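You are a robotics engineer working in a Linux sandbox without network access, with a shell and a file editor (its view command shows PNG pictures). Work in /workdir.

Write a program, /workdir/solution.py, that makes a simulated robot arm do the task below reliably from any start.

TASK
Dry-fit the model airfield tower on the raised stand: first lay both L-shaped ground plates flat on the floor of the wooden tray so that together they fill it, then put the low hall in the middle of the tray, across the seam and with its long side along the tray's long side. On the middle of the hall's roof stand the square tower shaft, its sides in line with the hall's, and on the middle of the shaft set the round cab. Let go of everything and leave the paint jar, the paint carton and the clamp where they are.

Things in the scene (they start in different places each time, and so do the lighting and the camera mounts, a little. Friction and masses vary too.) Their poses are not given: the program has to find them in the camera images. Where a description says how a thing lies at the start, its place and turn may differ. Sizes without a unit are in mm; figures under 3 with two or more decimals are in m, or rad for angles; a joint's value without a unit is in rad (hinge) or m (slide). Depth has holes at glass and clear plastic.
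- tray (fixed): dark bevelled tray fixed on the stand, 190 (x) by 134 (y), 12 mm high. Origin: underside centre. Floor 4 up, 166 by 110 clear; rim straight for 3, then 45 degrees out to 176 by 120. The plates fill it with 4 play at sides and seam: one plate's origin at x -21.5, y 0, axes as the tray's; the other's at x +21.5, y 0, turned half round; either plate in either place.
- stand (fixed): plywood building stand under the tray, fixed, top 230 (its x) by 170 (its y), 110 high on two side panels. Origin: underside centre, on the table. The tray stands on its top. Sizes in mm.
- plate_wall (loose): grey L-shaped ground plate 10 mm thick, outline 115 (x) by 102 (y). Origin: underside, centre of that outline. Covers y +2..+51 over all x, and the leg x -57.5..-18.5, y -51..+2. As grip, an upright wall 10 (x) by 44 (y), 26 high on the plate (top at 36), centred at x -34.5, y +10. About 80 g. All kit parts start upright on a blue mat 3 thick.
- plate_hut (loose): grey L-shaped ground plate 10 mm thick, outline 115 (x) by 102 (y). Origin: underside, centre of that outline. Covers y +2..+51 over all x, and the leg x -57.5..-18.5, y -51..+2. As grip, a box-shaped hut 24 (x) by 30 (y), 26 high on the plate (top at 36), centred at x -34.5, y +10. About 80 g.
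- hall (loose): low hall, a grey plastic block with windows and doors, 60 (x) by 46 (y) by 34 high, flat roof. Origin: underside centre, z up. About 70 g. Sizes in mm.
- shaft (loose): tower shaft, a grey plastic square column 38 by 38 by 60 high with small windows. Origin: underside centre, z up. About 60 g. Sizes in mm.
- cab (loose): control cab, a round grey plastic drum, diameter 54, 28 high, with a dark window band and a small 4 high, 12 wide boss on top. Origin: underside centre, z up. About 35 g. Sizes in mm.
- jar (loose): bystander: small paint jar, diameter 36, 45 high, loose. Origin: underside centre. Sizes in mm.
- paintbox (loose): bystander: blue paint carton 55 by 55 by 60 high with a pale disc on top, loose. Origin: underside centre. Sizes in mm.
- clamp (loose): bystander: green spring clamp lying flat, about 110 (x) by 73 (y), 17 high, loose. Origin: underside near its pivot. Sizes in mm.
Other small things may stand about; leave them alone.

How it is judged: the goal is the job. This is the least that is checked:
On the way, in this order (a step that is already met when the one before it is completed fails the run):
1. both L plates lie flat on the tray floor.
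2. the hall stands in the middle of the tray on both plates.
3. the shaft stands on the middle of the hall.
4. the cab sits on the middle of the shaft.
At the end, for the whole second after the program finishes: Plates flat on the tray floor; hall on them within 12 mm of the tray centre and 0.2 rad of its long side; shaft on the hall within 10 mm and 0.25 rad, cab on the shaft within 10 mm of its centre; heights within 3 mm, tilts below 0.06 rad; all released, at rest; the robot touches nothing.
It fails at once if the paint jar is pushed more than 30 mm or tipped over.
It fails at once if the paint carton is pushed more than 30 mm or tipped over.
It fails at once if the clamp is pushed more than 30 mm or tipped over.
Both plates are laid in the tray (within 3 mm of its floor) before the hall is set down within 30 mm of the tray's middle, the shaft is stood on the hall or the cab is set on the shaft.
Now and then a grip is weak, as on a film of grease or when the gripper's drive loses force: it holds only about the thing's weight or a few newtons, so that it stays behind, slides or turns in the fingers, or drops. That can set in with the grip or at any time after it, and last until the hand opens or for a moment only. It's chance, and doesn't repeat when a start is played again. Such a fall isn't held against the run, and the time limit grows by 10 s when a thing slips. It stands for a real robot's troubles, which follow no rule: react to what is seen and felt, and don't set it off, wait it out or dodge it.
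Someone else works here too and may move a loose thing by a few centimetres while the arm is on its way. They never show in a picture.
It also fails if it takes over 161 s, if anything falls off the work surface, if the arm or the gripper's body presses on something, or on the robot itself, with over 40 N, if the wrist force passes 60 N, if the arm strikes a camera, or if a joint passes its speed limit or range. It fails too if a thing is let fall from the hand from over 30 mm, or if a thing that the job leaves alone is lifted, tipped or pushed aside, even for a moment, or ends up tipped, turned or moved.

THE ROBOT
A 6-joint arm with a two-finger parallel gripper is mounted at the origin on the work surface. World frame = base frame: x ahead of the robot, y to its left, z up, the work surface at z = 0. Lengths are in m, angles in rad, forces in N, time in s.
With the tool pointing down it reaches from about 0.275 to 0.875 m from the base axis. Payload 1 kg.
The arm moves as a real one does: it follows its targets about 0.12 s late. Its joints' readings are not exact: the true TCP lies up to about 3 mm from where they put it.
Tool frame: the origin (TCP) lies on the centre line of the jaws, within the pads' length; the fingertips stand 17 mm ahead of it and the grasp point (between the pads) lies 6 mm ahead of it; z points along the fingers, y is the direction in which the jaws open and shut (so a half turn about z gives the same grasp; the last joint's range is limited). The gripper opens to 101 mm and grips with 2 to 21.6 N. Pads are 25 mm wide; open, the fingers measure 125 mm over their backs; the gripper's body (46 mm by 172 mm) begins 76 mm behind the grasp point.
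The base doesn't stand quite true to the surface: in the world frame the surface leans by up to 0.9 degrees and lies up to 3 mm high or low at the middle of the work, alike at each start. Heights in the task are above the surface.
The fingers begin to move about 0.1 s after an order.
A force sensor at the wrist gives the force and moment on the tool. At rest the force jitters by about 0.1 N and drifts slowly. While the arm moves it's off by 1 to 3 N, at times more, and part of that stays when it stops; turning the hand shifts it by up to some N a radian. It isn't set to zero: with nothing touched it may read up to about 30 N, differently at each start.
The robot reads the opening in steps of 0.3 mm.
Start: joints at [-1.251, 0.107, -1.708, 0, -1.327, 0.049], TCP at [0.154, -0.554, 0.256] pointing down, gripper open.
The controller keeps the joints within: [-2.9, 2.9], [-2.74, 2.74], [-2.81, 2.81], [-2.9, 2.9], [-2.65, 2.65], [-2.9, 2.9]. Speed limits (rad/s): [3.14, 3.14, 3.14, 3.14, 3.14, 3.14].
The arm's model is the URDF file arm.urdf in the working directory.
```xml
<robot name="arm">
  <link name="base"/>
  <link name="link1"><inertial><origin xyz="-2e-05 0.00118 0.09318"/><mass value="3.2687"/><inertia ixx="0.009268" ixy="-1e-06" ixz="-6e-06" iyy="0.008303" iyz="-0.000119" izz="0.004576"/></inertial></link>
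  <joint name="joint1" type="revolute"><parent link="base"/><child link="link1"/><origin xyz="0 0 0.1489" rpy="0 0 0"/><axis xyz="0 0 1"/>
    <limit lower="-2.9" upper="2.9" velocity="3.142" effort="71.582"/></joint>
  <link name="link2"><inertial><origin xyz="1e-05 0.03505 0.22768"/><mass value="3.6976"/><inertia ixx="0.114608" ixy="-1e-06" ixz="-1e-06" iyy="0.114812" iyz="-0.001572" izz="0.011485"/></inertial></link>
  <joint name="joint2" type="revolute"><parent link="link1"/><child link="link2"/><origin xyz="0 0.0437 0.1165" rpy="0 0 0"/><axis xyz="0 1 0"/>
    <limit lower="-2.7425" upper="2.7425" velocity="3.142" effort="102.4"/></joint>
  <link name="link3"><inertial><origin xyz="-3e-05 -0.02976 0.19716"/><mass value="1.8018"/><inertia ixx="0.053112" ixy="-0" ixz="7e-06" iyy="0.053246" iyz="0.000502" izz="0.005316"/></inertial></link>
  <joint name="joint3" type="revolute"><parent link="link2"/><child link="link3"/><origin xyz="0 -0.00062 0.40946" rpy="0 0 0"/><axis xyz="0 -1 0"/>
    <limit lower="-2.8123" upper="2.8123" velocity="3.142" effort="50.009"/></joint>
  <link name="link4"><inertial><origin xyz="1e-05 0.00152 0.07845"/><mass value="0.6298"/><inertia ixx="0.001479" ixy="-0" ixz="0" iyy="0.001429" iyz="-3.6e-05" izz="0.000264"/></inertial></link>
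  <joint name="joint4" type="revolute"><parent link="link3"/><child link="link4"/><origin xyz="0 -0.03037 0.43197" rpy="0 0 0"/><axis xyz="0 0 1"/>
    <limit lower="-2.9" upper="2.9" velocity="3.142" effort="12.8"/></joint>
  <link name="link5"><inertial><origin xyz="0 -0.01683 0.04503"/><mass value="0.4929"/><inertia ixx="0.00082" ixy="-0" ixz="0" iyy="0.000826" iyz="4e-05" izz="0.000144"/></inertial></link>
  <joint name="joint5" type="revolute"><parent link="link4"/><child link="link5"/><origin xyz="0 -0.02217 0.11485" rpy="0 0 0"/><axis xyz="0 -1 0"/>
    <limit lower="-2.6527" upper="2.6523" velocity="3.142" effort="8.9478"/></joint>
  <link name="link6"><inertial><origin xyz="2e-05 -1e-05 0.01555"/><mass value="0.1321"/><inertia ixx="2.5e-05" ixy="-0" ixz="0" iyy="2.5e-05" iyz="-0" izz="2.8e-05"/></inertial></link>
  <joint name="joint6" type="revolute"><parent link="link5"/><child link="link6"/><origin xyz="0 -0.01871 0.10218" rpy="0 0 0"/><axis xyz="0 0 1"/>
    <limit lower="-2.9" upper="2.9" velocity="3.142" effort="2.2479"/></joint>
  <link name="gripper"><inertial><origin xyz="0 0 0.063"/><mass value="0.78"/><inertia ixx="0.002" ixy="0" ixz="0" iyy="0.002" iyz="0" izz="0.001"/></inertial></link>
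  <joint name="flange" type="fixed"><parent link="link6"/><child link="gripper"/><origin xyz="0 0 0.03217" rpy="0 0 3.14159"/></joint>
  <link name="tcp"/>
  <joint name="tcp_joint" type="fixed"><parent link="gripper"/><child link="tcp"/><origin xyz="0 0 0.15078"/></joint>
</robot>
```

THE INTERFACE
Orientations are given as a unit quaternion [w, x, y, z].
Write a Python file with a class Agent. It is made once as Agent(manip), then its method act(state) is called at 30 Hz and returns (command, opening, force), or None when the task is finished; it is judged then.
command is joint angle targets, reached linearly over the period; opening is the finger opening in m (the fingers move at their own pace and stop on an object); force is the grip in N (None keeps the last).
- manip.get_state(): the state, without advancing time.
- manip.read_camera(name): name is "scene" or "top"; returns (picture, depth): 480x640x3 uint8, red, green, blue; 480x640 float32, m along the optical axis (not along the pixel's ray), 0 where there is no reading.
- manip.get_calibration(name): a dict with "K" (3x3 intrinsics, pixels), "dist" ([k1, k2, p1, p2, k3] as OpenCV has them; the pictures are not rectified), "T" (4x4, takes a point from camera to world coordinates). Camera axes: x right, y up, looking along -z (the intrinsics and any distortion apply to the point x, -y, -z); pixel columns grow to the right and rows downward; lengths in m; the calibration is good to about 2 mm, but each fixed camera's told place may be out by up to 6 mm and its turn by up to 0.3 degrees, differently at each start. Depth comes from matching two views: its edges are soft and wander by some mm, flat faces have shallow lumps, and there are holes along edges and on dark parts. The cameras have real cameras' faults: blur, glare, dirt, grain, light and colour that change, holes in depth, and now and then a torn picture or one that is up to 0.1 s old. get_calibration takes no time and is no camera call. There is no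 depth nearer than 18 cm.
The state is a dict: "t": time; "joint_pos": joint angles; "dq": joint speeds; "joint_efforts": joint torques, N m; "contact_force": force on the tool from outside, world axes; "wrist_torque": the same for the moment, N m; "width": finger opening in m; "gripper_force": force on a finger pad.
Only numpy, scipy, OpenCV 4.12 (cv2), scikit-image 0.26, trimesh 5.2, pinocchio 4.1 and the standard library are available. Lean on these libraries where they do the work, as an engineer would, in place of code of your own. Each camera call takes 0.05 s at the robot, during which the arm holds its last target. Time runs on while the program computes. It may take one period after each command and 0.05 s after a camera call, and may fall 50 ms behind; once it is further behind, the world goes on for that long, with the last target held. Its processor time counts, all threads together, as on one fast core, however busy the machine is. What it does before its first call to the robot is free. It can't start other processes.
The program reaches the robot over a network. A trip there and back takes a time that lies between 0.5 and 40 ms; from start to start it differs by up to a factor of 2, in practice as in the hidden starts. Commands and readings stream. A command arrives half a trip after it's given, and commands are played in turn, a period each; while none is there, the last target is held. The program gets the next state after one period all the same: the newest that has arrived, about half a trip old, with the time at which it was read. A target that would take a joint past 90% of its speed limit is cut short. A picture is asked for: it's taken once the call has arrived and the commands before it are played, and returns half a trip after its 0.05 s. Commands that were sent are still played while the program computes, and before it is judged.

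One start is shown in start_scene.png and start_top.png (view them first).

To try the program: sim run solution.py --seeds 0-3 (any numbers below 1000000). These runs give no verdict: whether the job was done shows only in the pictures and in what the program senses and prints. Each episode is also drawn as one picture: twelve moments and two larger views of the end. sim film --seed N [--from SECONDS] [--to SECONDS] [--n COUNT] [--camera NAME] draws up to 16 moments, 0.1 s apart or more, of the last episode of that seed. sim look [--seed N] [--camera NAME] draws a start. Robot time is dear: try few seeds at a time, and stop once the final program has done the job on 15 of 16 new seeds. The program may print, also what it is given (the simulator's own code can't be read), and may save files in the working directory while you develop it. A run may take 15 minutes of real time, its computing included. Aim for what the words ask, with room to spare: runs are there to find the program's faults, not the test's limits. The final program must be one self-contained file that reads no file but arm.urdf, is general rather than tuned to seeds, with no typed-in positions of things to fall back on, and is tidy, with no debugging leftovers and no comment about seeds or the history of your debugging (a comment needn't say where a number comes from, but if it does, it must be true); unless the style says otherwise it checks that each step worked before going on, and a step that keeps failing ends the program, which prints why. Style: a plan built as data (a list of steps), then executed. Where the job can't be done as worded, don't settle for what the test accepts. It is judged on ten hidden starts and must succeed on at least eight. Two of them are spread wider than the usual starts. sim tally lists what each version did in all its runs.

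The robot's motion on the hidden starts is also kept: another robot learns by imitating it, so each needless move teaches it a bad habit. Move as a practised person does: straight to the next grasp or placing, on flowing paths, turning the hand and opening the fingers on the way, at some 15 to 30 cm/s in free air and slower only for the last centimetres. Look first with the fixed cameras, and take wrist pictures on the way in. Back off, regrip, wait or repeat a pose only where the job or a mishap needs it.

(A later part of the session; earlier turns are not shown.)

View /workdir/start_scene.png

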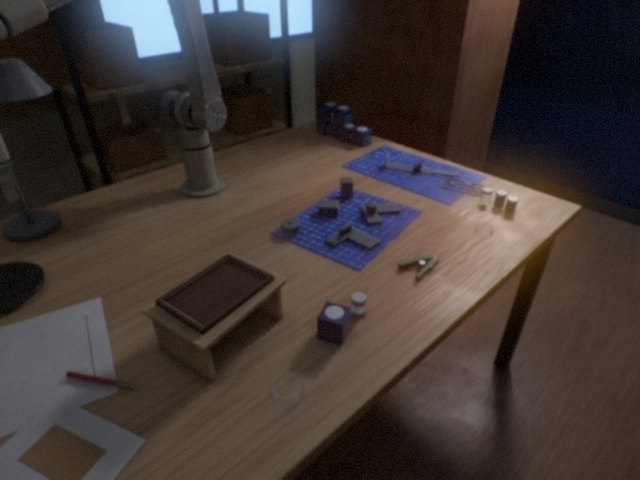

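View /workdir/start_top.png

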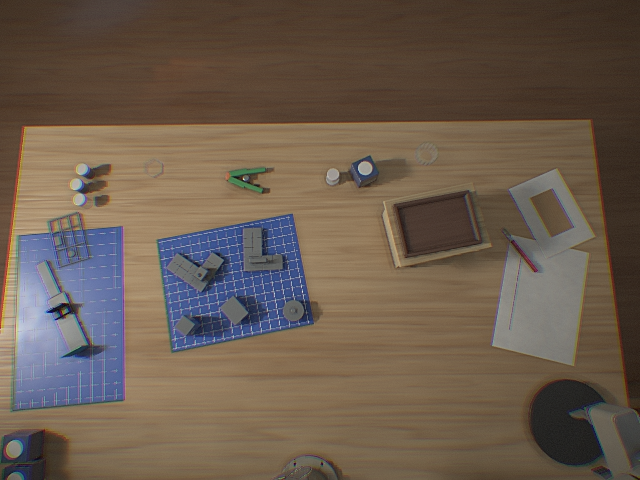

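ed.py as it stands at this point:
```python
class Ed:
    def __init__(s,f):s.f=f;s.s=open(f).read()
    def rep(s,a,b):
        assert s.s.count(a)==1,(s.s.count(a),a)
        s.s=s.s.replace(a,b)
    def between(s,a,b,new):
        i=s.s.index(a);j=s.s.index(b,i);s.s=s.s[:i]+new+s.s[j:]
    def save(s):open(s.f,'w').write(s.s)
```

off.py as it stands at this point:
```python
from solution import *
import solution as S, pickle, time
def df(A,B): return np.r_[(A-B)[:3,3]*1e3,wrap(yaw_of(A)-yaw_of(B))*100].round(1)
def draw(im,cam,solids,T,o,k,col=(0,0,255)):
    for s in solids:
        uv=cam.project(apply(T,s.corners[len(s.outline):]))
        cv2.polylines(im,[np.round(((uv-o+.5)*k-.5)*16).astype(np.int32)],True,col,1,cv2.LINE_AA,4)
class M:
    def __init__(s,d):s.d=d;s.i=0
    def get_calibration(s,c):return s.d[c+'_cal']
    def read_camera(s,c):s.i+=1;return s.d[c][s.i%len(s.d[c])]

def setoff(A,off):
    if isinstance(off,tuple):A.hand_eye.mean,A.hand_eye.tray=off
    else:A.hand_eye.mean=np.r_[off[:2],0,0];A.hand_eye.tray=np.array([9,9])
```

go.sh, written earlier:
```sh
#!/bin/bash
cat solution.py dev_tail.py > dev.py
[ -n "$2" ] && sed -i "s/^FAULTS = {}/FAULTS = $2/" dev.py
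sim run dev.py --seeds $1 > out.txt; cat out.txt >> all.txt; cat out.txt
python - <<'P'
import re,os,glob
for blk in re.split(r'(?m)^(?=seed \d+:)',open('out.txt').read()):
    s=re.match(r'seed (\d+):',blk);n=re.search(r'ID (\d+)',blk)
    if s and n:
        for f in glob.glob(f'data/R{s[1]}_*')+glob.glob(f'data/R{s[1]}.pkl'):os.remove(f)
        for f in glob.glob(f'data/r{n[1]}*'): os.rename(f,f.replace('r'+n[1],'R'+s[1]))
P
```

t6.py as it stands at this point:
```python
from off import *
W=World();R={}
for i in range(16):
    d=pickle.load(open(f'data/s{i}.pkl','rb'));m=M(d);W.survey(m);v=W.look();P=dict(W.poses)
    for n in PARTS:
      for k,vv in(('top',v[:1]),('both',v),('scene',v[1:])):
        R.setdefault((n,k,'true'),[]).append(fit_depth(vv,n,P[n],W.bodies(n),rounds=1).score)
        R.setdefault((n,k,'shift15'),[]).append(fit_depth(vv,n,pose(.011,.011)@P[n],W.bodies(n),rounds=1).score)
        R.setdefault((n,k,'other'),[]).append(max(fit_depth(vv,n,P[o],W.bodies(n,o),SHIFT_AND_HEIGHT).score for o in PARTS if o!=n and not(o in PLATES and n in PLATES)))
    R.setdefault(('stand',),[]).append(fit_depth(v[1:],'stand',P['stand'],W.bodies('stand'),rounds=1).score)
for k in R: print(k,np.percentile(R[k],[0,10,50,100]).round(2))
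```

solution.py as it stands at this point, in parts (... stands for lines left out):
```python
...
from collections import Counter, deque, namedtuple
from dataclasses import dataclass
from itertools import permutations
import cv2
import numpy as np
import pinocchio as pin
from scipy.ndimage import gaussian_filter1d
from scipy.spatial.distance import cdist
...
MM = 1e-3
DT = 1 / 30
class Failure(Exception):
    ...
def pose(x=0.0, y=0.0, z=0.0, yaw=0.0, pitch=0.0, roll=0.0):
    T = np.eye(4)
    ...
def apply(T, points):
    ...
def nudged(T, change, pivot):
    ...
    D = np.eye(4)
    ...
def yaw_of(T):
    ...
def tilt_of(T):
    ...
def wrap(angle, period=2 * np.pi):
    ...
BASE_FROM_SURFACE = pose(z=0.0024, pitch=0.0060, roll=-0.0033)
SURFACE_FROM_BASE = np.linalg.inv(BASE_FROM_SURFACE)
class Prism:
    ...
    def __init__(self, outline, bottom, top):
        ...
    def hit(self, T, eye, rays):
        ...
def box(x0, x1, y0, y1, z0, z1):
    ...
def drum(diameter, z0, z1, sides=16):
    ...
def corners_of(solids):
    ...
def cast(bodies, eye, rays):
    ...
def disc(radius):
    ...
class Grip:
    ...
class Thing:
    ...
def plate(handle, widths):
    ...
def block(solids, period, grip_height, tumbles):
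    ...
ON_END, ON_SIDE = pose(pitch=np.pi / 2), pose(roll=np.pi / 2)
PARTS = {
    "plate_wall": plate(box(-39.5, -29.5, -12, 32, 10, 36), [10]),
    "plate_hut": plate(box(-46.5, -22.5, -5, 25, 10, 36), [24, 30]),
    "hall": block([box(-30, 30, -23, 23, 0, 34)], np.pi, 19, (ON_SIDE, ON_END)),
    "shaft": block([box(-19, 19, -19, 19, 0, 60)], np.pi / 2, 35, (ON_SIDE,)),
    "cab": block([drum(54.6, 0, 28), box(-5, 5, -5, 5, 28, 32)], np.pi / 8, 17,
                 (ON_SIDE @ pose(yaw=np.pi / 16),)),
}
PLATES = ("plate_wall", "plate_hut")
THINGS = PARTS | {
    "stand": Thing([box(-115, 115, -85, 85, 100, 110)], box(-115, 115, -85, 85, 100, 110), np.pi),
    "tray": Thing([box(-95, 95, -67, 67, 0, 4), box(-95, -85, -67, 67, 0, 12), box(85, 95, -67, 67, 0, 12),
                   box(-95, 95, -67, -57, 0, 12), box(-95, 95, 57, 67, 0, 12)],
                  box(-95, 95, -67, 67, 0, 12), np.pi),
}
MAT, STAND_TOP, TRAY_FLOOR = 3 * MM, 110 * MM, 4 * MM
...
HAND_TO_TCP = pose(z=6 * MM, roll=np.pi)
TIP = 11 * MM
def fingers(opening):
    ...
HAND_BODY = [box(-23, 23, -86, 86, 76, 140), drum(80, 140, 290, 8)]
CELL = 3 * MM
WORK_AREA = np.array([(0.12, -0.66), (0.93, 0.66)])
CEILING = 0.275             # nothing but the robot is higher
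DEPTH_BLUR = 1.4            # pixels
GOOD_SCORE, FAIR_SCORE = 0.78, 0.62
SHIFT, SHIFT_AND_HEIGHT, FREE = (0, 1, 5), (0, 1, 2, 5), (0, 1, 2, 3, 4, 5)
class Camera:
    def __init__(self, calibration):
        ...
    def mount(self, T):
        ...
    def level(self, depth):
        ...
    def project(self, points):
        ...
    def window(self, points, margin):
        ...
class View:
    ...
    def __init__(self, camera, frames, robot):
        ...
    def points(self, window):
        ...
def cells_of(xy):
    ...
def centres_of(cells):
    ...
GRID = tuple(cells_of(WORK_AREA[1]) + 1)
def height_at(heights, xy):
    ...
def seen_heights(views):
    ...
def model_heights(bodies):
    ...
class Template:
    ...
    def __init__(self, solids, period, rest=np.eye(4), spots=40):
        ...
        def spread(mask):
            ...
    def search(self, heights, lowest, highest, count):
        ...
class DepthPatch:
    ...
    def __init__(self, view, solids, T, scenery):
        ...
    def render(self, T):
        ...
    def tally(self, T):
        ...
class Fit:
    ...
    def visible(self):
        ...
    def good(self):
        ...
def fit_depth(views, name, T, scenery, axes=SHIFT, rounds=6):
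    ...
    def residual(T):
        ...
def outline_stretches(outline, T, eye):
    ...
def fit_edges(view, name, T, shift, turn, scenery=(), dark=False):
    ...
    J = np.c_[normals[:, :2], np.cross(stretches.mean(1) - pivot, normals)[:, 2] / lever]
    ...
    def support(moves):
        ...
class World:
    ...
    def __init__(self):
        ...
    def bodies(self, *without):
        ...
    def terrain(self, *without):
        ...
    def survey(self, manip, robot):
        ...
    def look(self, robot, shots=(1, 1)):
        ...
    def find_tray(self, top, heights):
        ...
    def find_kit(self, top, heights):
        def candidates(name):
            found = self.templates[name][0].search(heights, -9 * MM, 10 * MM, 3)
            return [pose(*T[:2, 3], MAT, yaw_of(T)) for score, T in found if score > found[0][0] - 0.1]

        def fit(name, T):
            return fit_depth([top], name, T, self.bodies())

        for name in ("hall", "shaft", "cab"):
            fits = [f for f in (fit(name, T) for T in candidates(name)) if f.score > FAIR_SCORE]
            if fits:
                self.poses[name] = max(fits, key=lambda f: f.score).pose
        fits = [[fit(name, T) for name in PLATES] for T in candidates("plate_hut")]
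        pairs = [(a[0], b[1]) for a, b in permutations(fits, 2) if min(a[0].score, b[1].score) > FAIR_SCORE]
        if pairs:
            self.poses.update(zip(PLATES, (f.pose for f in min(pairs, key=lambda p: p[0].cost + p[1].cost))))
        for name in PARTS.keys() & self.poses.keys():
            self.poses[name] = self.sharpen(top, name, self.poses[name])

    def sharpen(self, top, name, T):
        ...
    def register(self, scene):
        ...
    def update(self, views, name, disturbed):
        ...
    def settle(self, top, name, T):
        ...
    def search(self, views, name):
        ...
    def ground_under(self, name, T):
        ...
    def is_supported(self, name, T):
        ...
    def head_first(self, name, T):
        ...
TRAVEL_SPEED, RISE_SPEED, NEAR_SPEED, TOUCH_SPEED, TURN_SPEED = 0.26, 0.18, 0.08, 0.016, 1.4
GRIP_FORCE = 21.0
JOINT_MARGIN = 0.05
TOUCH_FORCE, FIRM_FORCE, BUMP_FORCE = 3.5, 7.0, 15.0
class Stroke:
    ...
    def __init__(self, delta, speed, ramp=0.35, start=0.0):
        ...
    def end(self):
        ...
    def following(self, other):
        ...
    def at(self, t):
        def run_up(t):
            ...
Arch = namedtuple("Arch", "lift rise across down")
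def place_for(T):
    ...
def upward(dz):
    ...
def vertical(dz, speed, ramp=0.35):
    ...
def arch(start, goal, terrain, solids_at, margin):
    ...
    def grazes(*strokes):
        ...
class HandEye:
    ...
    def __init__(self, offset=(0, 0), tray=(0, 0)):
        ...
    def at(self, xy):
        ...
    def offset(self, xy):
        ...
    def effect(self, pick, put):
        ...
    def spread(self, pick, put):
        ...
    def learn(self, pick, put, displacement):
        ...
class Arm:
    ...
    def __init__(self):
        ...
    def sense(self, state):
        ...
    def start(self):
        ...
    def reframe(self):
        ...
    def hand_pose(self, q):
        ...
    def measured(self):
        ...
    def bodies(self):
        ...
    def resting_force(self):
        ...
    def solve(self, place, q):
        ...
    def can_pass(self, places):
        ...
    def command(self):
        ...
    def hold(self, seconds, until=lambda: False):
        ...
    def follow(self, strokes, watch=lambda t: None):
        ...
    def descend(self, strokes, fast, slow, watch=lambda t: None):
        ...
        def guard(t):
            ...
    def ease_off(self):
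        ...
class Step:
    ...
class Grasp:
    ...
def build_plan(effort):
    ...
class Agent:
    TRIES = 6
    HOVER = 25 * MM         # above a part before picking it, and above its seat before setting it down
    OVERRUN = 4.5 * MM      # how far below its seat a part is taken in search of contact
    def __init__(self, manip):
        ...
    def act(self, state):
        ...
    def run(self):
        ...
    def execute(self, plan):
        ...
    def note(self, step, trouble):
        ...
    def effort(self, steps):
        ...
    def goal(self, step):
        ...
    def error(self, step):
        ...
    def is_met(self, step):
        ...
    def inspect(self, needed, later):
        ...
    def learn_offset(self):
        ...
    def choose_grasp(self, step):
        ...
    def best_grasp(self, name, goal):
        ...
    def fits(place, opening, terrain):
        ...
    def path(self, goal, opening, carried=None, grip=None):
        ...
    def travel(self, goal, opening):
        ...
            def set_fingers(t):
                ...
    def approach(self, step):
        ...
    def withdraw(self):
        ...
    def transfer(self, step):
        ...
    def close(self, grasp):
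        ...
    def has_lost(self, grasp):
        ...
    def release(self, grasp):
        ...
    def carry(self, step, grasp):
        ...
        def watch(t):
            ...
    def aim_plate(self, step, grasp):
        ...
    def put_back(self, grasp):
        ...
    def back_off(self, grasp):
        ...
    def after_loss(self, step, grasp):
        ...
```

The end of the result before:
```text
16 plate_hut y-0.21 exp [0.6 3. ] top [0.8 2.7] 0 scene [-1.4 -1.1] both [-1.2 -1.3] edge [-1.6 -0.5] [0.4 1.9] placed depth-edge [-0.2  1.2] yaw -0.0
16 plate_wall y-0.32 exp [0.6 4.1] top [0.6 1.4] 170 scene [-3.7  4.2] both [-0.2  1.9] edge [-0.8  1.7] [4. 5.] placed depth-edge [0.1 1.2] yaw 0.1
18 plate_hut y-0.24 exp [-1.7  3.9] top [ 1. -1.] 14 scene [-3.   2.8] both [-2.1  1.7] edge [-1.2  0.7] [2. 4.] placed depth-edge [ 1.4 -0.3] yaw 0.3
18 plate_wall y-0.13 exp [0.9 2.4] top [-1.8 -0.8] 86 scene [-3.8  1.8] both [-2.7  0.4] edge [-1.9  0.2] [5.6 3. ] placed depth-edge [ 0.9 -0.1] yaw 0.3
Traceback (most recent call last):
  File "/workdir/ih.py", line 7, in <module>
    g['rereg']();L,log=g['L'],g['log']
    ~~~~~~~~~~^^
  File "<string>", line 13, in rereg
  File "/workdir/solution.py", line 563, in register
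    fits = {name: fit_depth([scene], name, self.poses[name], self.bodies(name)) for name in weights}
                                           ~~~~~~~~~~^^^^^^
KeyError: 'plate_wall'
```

```bash
cd /workdir; cat > t7.py <<'E'
import sys;sys.argv=['','19'];__name__='x';exec(open('show.py').read())
for i in(0,1):
    v=views(i);W=world(2);h=seen_heights(v[:1])
    f=W.templates['plate_hut'][0].search(h,-.009,.01,3)
    for sc,T in f: print(i,sc,T[:3,3],yaw_of(T),[round(fit_depth(v[:1],n,pose(*T[:2,3],MAT,yaw_of(T)),[]).score,2) for n in PLATES])
    print([(W.poses[n][:2,3],yaw_of(W.poses[n])) for n in PLATES])
E
python t7.py; python show.py 19 0:plate_wall 0:plate_hut
```

View /workdir/a.png

```text
0 0.91621894 [0.64532367 0.06891667 0.00208004] 2.995472065050733 [np.float64(0.92), np.float64(1.0)]
0 0.80979806 [0.64050032 0.2017379  0.00127803] -0.21918088280858972 [np.float64(0.99), np.float64(0.92)]
0 0.58169335 [0.76867801 0.59650834 0.00564166] -0.07306029426952979 [np.float64(0.0), np.float64(0.08)]
[(array([0.63949464, 0.20316721]), np.float64(-0.19959300670622016)), (array([0.64295758, 0.06791042]), np.float64(2.9830604076723817))]
1 0.911088 [0.64232367 0.06591667 0.00241887] 2.995472065050733 [np.float64(0.96), np.float64(1.0)]
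1 0.852904 [0.63867633 0.20108333 0.00118643] -0.1461205885390602 [np.float64(0.99), np.float64(0.91)]
1 0.59472495 [ 0.48474652 -0.00177741  0.00123276] -0.8036632369648304 [np.float64(0.12), np.float64(0.17)]
[(array([0.63949464, 0.20316721]), np.float64(-0.19959300670622016)), (array([0.64295758, 0.06791042]), np.float64(2.9830604076723817))]
Traceback (most recent call last):
  File "/workdir/show.py", line 22, in <module>
    cam=v.camera;c=np.clip(cam.project([after[n][:3,3]+(0,0,.015)])[0].astype(int)-(48,48),0,(544,384));w=np.s_[c[1]:c[1]+96,c[0]:c[0]+96]
                                        ~~~~~^^^
KeyError: 'plate_wall'
```

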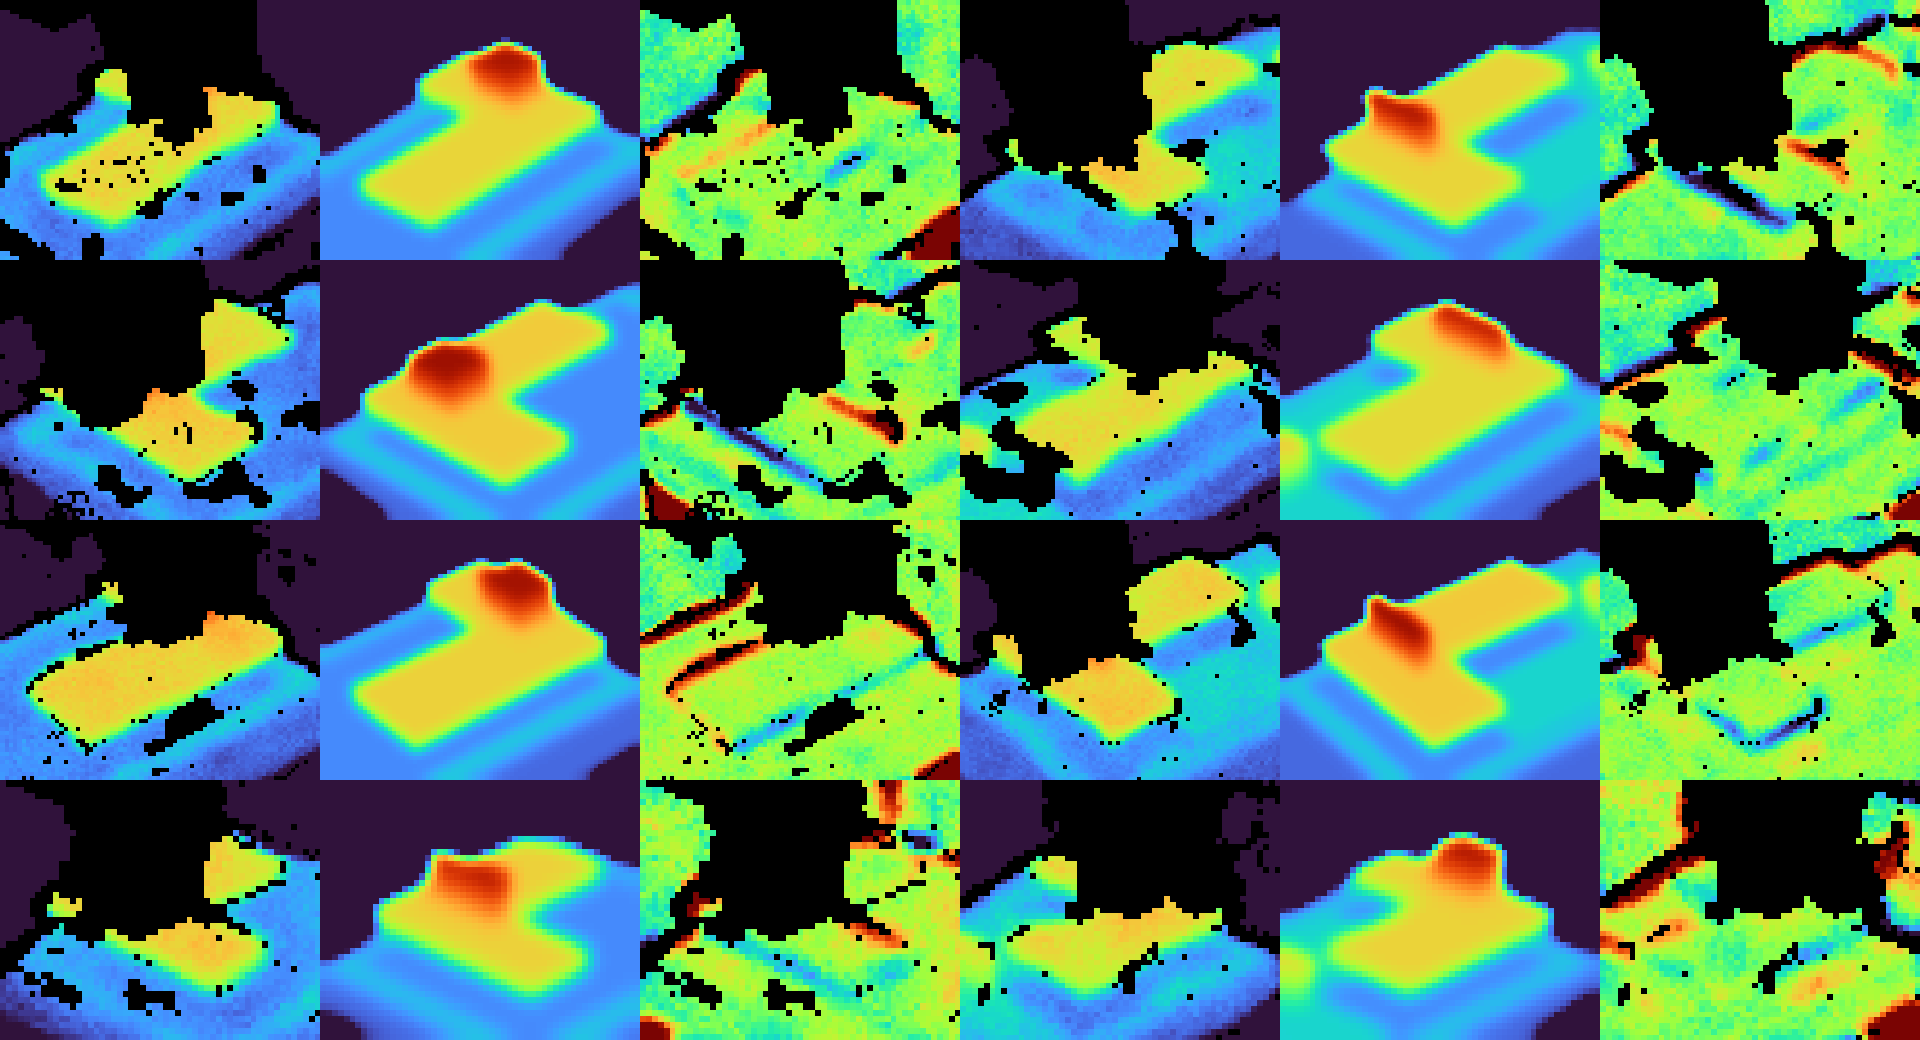

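```bash
cd /workdir; python - <<'E'
from ed import Ed
e=Ed('solution.py');rep,between=e.rep,e.between
between("        def candidates(name):","        pairs = [",'''        def candidates(name):
            found = self.templates[name][0].search(heights, -9 * MM, 10 * MM, 3)
            return [(score, pose(*T[:2, 3], MAT, yaw_of(T))) for score, T in found if score > found[0][0] - 0.2]

        def fit(name, T):
            return fit_depth([top], name, T, self.bodies())

        for name in ("hall", "shaft", "cab"):
            fits = [(score, fit(name, T)) for score, T in candidates(name)]
            _, best = max(fits, key=lambda pair: pair[0] + pair[1].score, default=(0, None))
            if best and best.score > FAIR_SCORE:
                self.poses[name] = best.pose
        fits = [[fit(name, T) for name in PLATES] for _, T in candidates("plate_hut")]
''')
e.save()
E
cat > t8.py <<'E'
from off import *
W=World();A=Arm()
for i in range(16):
    d=pickle.load(open(f'data/s{i}.pkl','rb'));m=M(d);A.sense(d['state']);t0=time.process_time()
    o=W.survey(m,A.bodies());t1=time.process_time();n=m.i;v=W.look(A.bodies());P=W.poses
    c=lambda a,b:fit_depth(v[:1],a,P[b],[]).cost
    print(i,n,(o*1e3).round(1),round(t1-t0,2),round(c(*PLATES)+c(*PLATES[::-1]),3),round(sum(c(p,p) for p in PLATES),3),W.clutter.max().round(3),all(W.update(v,k,False) for k in PARTS))
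E
OMP_NUM_THREADS=1 python t8.py; ./go.sh 20-22 "{'plate_wall':1.0,'hall':1.6,'shaft':1.3,'cab':1.6}"
```

```text
0 4 [0.3 3.4] 0.86 0.476 0.397 0.064 True
1 4 [-2.9  3.4] 0.65 0.406 0.341 0.065 True
2 4 [3.  0.4] 0.8 0.513 0.434 0.065 True
3 4 [ 1.7 -0.3] 0.72 0.413 0.37 0.069 True
4 4 [0.  0.3] 0.77 0.348 0.293 0.066 True
5 4 [-0.3  0.3] 0.71 0.36 0.281 0.068 True
6 4 [-1.   2.4] 0.69 0.339 0.254 0.065 True
7 4 [-2.9 -0.4] 0.61 0.348 0.276 0.063 True
8 4 [-0.9 -1.2] 0.75 0.343 0.29 0.068 True
9 4 [4.7 1.3] 0.66 0.368 0.296 0.065 True
10 4 [ 0.3 -3.5] 0.67 0.344 0.273 0.069 True
11 4 [0.9 1.8] 0.66 0.428 0.354 0.068 True
12 4 [-0.9 -1.8] 0.76 0.372 0.3 0.067 True
13 4 [1.7 0.1] 0.72 0.354 0.301 0.063 True
14 4 [-0.3  2.9] 0.63 0.31 0.261 0.062 True
15 4 [2.  0.3] 0.65 0.405 0.325 0.067 True
seed 20: ran (19.16 s, 0.8 s of it while the program computed)
  peaks (forces smoothed over 0.04 s; joint_speed as a share of its limit): {'wrist_N': 4.79, 'joint_speed': 0.57}
  printed:
      survey offset [0.0, 1.3] cpu 0.87 tray [626.4, -172.0]
      8.0 aim plate_hut corr [-1.0, 1.3] he [0.0, 1.3, 0.0, 0.0]
      8.97 carry plate_hut -> None dz 0.4 f [-0.9, 0.3, 4.5] slipped False turn 1.80 w 24 op 52 lean 0.00
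      10.71 upd plate_hut dist ok=True d=[1.2, 1.9, 0.0] yaw 0.006 tilt 0.000 cpu 0.03
      INJECT plate_wall 12.95
      13.08 force fell plate_wall after 1.16
      13.38 carry plate_wall -> lost dz 68.2 f [-0.1, -2.6, 0.6] slipped True turn 1.08 w 10 op 38 lean 0.00
    plate_wall: it slipped out of the fingers
      13.75 upd plate_wall dist ok=False d=[-0.0, 0.0, 0.0] yaw -0.000 tilt 0.000 cpu 0.34
      13.75 upd plate_wall dist ok=False d=[-0.0, 0.0, 0.0] yaw -0.000 tilt 0.000 cpu 0.36
      17.44 upd plate_wall dist ok=True d=[8.6, -18.8, 0.0] yaw 0.294 tilt 0.000 cpu 0.27
    Stopped: there is no way to grip the plate_wall where it lies.
    ID 374894
seed 21: ran (57.5 s, 0.52 s of it while the program computed)
  peaks (forces smoothed over 0.04 s; joint_speed as a share of its limit): {'wrist_N': 10.83, 'joint_speed': 0.61}
  printed:
      survey offset [0.9, 1.3] cpu 0.81 tray [653.7, 254.5]
      INJECT plate_wall 5.34
      5.47 force fell plate_wall after 1.17
      5.78 carry plate_wall -> lost dz 39.7 f [1.6, 0.4, -1.1] slipped True turn 2.15 w 10 op 38 lean 0.00
    plate_wall: it slipped out of the fingers
      6.14 upd plate_wall dist ok=True d=[-20.5, 40.4, 2.7] yaw 0.243 tilt 0.203 cpu 0.19
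      8.12 carry plate_wall -> weak dz -97.5 f [0.7, 0.5, -1.4] slipped True turn 1.05 w 10 op 38 lean -0.20
    plate_wall: the grip is weak
      11.48 aim plate_wall corr [-4.0, 1.6] he [0.9, 1.3, 0.0, 0.0]
      12.19 carry plate_wall -> None dz 7.3 f [-0.5, 1.0, 3.6] slipped False turn 1.05 w 10 op 38 lean -0.20
      13.96 upd plate_wall dist ok=True d=[2.9, -2.5, 0.0] yaw -0.006 tilt 0.000 cpu 0.03
      15.37 carry plate_hut -> weak dz -110.0 f [-1.0, -0.2, -1.4] slipped True turn 0.01 w 24 op 52 lean 0.00
    plate_hut: the grip is weak
      19.43 aim plate_hut corr [-5.6, 2.5] he [3.5, 3.0, 2.3, -0.7]
      20.61 carry plate_hut -> None dz -0.5 f [-1.0, -0.1, 4.6] slipped False turn 0.01 w 24 op 52 lean 0.00
      22.81 upd plate_hut dist ok=True d=[-1.5, 2.6, 0.0] yaw 0.002 tilt 0.000 cpu 0.05
      22.81 upd hall MOVED ok=True d=[12.1, -0.9, 0.0] yaw -0.123 tilt 0.000 cpu 0.03
      INJECT hall 25.68
      25.82 force fell hall after 1.77
      26.18 carry hall -> lost dz 23.9 f [2.7, -1.2, 9.4] slipped True turn -1.30 w 46 op 74 lean 0.00
    hall: it slipped out of the fingers
      27.22 upd hall dist ok=True d=[7.1, -40.2, 1.4] yaw -0.105 tilt 0.182 cpu 0.21
      31.03 carry hall -> None dz 5.9 f [-0.3, -0.2, 4.8] slipped False turn 0.10 w 46 op 74 lean 0.02
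      33.43 upd hall dist ok=True d=[4.0, 3.4, -0.0] yaw 0.001 tilt 0.000 cpu 0.01
      INJECT shaft 36.04
      36.17 force fell shaft after 1.46
      36.54 carry shaft -> lost dz 25.9 f [1.0, 1.8, 0.4] slipped True turn -0.41 w 38 op 66 lean 0.00
    shaft: it slipped out of the fingers
      36.91 upd shaft dist ok=False d=[0.0, 0.0, 0.0] yaw -0.000 tilt 0.000 cpu 0.14
      36.91 upd shaft dist ok=True d=[88.5, -164.7, -102.8] yaw 0.626 tilt 1.596 cpu 0.13
      43.0 carry shaft -> None dz 1.8 f [-0.2, 0.7, 3.5] slipped False turn -0.70 w 38 op 66 lean 0.81
      45.87 upd shaft dist ok=True d=[0.0, -0.5, -0.0] yaw 0.003 tilt 0.000 cpu 0.02
      INJECT cab 48.74
      48.88 force fell cab after 1.77
      49.24 carry cab -> lost dz 24.9 f [0.8, 1.2, 1.4] slipped True turn -0.00 w 54 op 82 lean 0.00
    cab: it slipped out of the fingers
      49.61 upd cab dist ok=True d=[-28.9, -170.6, -118.7] yaw -0.194 tilt 0.141 cpu 0.12
      55.12 carry cab -> None dz 2.6 f [-0.4, -0.1, 3.5] slipped False turn -0.19 w 54 op 82 lean 0.14
      56.09 upd cab dist ok=True d=[-2.8, 2.1, 0.0] yaw -0.001 tilt 0.000 cpu 0.02
    The tower stands.
    ID 374260
seed 22: ran (29.68 s, 0.6 s of it while the program computed)
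  peaks (forces smoothed over 0.04 s; joint_speed as a share of its limit): {'wrist_N': 5.6, 'joint_speed': 0.48}
  printed:
      survey offset [-0.1, -2.4] cpu 0.93 tray [463.1, -281.3]
      INJECT plate_wall 7.08
      7.22 force fell plate_wall after 1.14
      7.52 carry plate_wall -> lost dz 42.1 f [-0.9, -1.2, 0.6] slipped True turn -1.33 w 10 op 38 lean 0.00
    plate_wall: it slipped out of the fingers
      7.88 upd plate_wall dist ok=True d=[-12.3, 45.6, -4.2] yaw 0.269 tilt 0.072 cpu 0.17
      7.88 upd hall MOVED ok=True d=[-0.8, 7.2, 0.0] yaw 0.281 tilt 0.000 cpu 0.03
      12.46 aim plate_wall corr [4.1, 2.6] he [-0.1, -2.4, 0.0, 0.0]
      13.22 carry plate_wall -> None dz 4.8 f [-0.9, 0.3, 4.7] slipped False turn -1.34 w 10 op 20 lean -0.06
      15.66 upd plate_wall dist ok=True d=[1.1, 2.1, 0.0] yaw 0.000 tilt 0.000 cpu 0.04
      20.1 aim plate_hut corr [4.7, 1.0] he [-1.9, -2.3, -1.1, -1.4]
      21.07 carry plate_hut -> None dz 0.8 f [-0.8, 0.3, 3.9] slipped False turn 1.99 w 24 op 52 lean 0.00
      24.18 upd plate_hut dist ok=True d=[-1.5, -0.6, 0.0] yaw -0.006 tilt 0.000 cpu 0.04
      INJECT hall 27.05
      27.18 force fell hall after 1.76
      27.55 carry hall -> lost dz 57.3 f [-0.3, -1.9, 1.0] slipped True turn 0.54 w 46 op 74 lean -0.00
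    hall: it slipped out of the fingers
      27.92 upd hall dist ok=False d=[-0.0, -0.0, 0.0] yaw -0.000 tilt 0.000 cpu 0.18
      27.92 upd hall dist ok=True d=[7.4, -27.3, -0.6] yaw -0.012 tilt 0.000 cpu 0.15
    Stopped: there is no way to grip the hall where it lies.
    ID 346846
seed 20 drawn, picture: /workdir/pics/film_28_20.png
seed 21 drawn, picture: /workdir/pics/film_28_21.png
seed 22 drawn, picture: /workdir/pics/film_28_22.png
3 run
```

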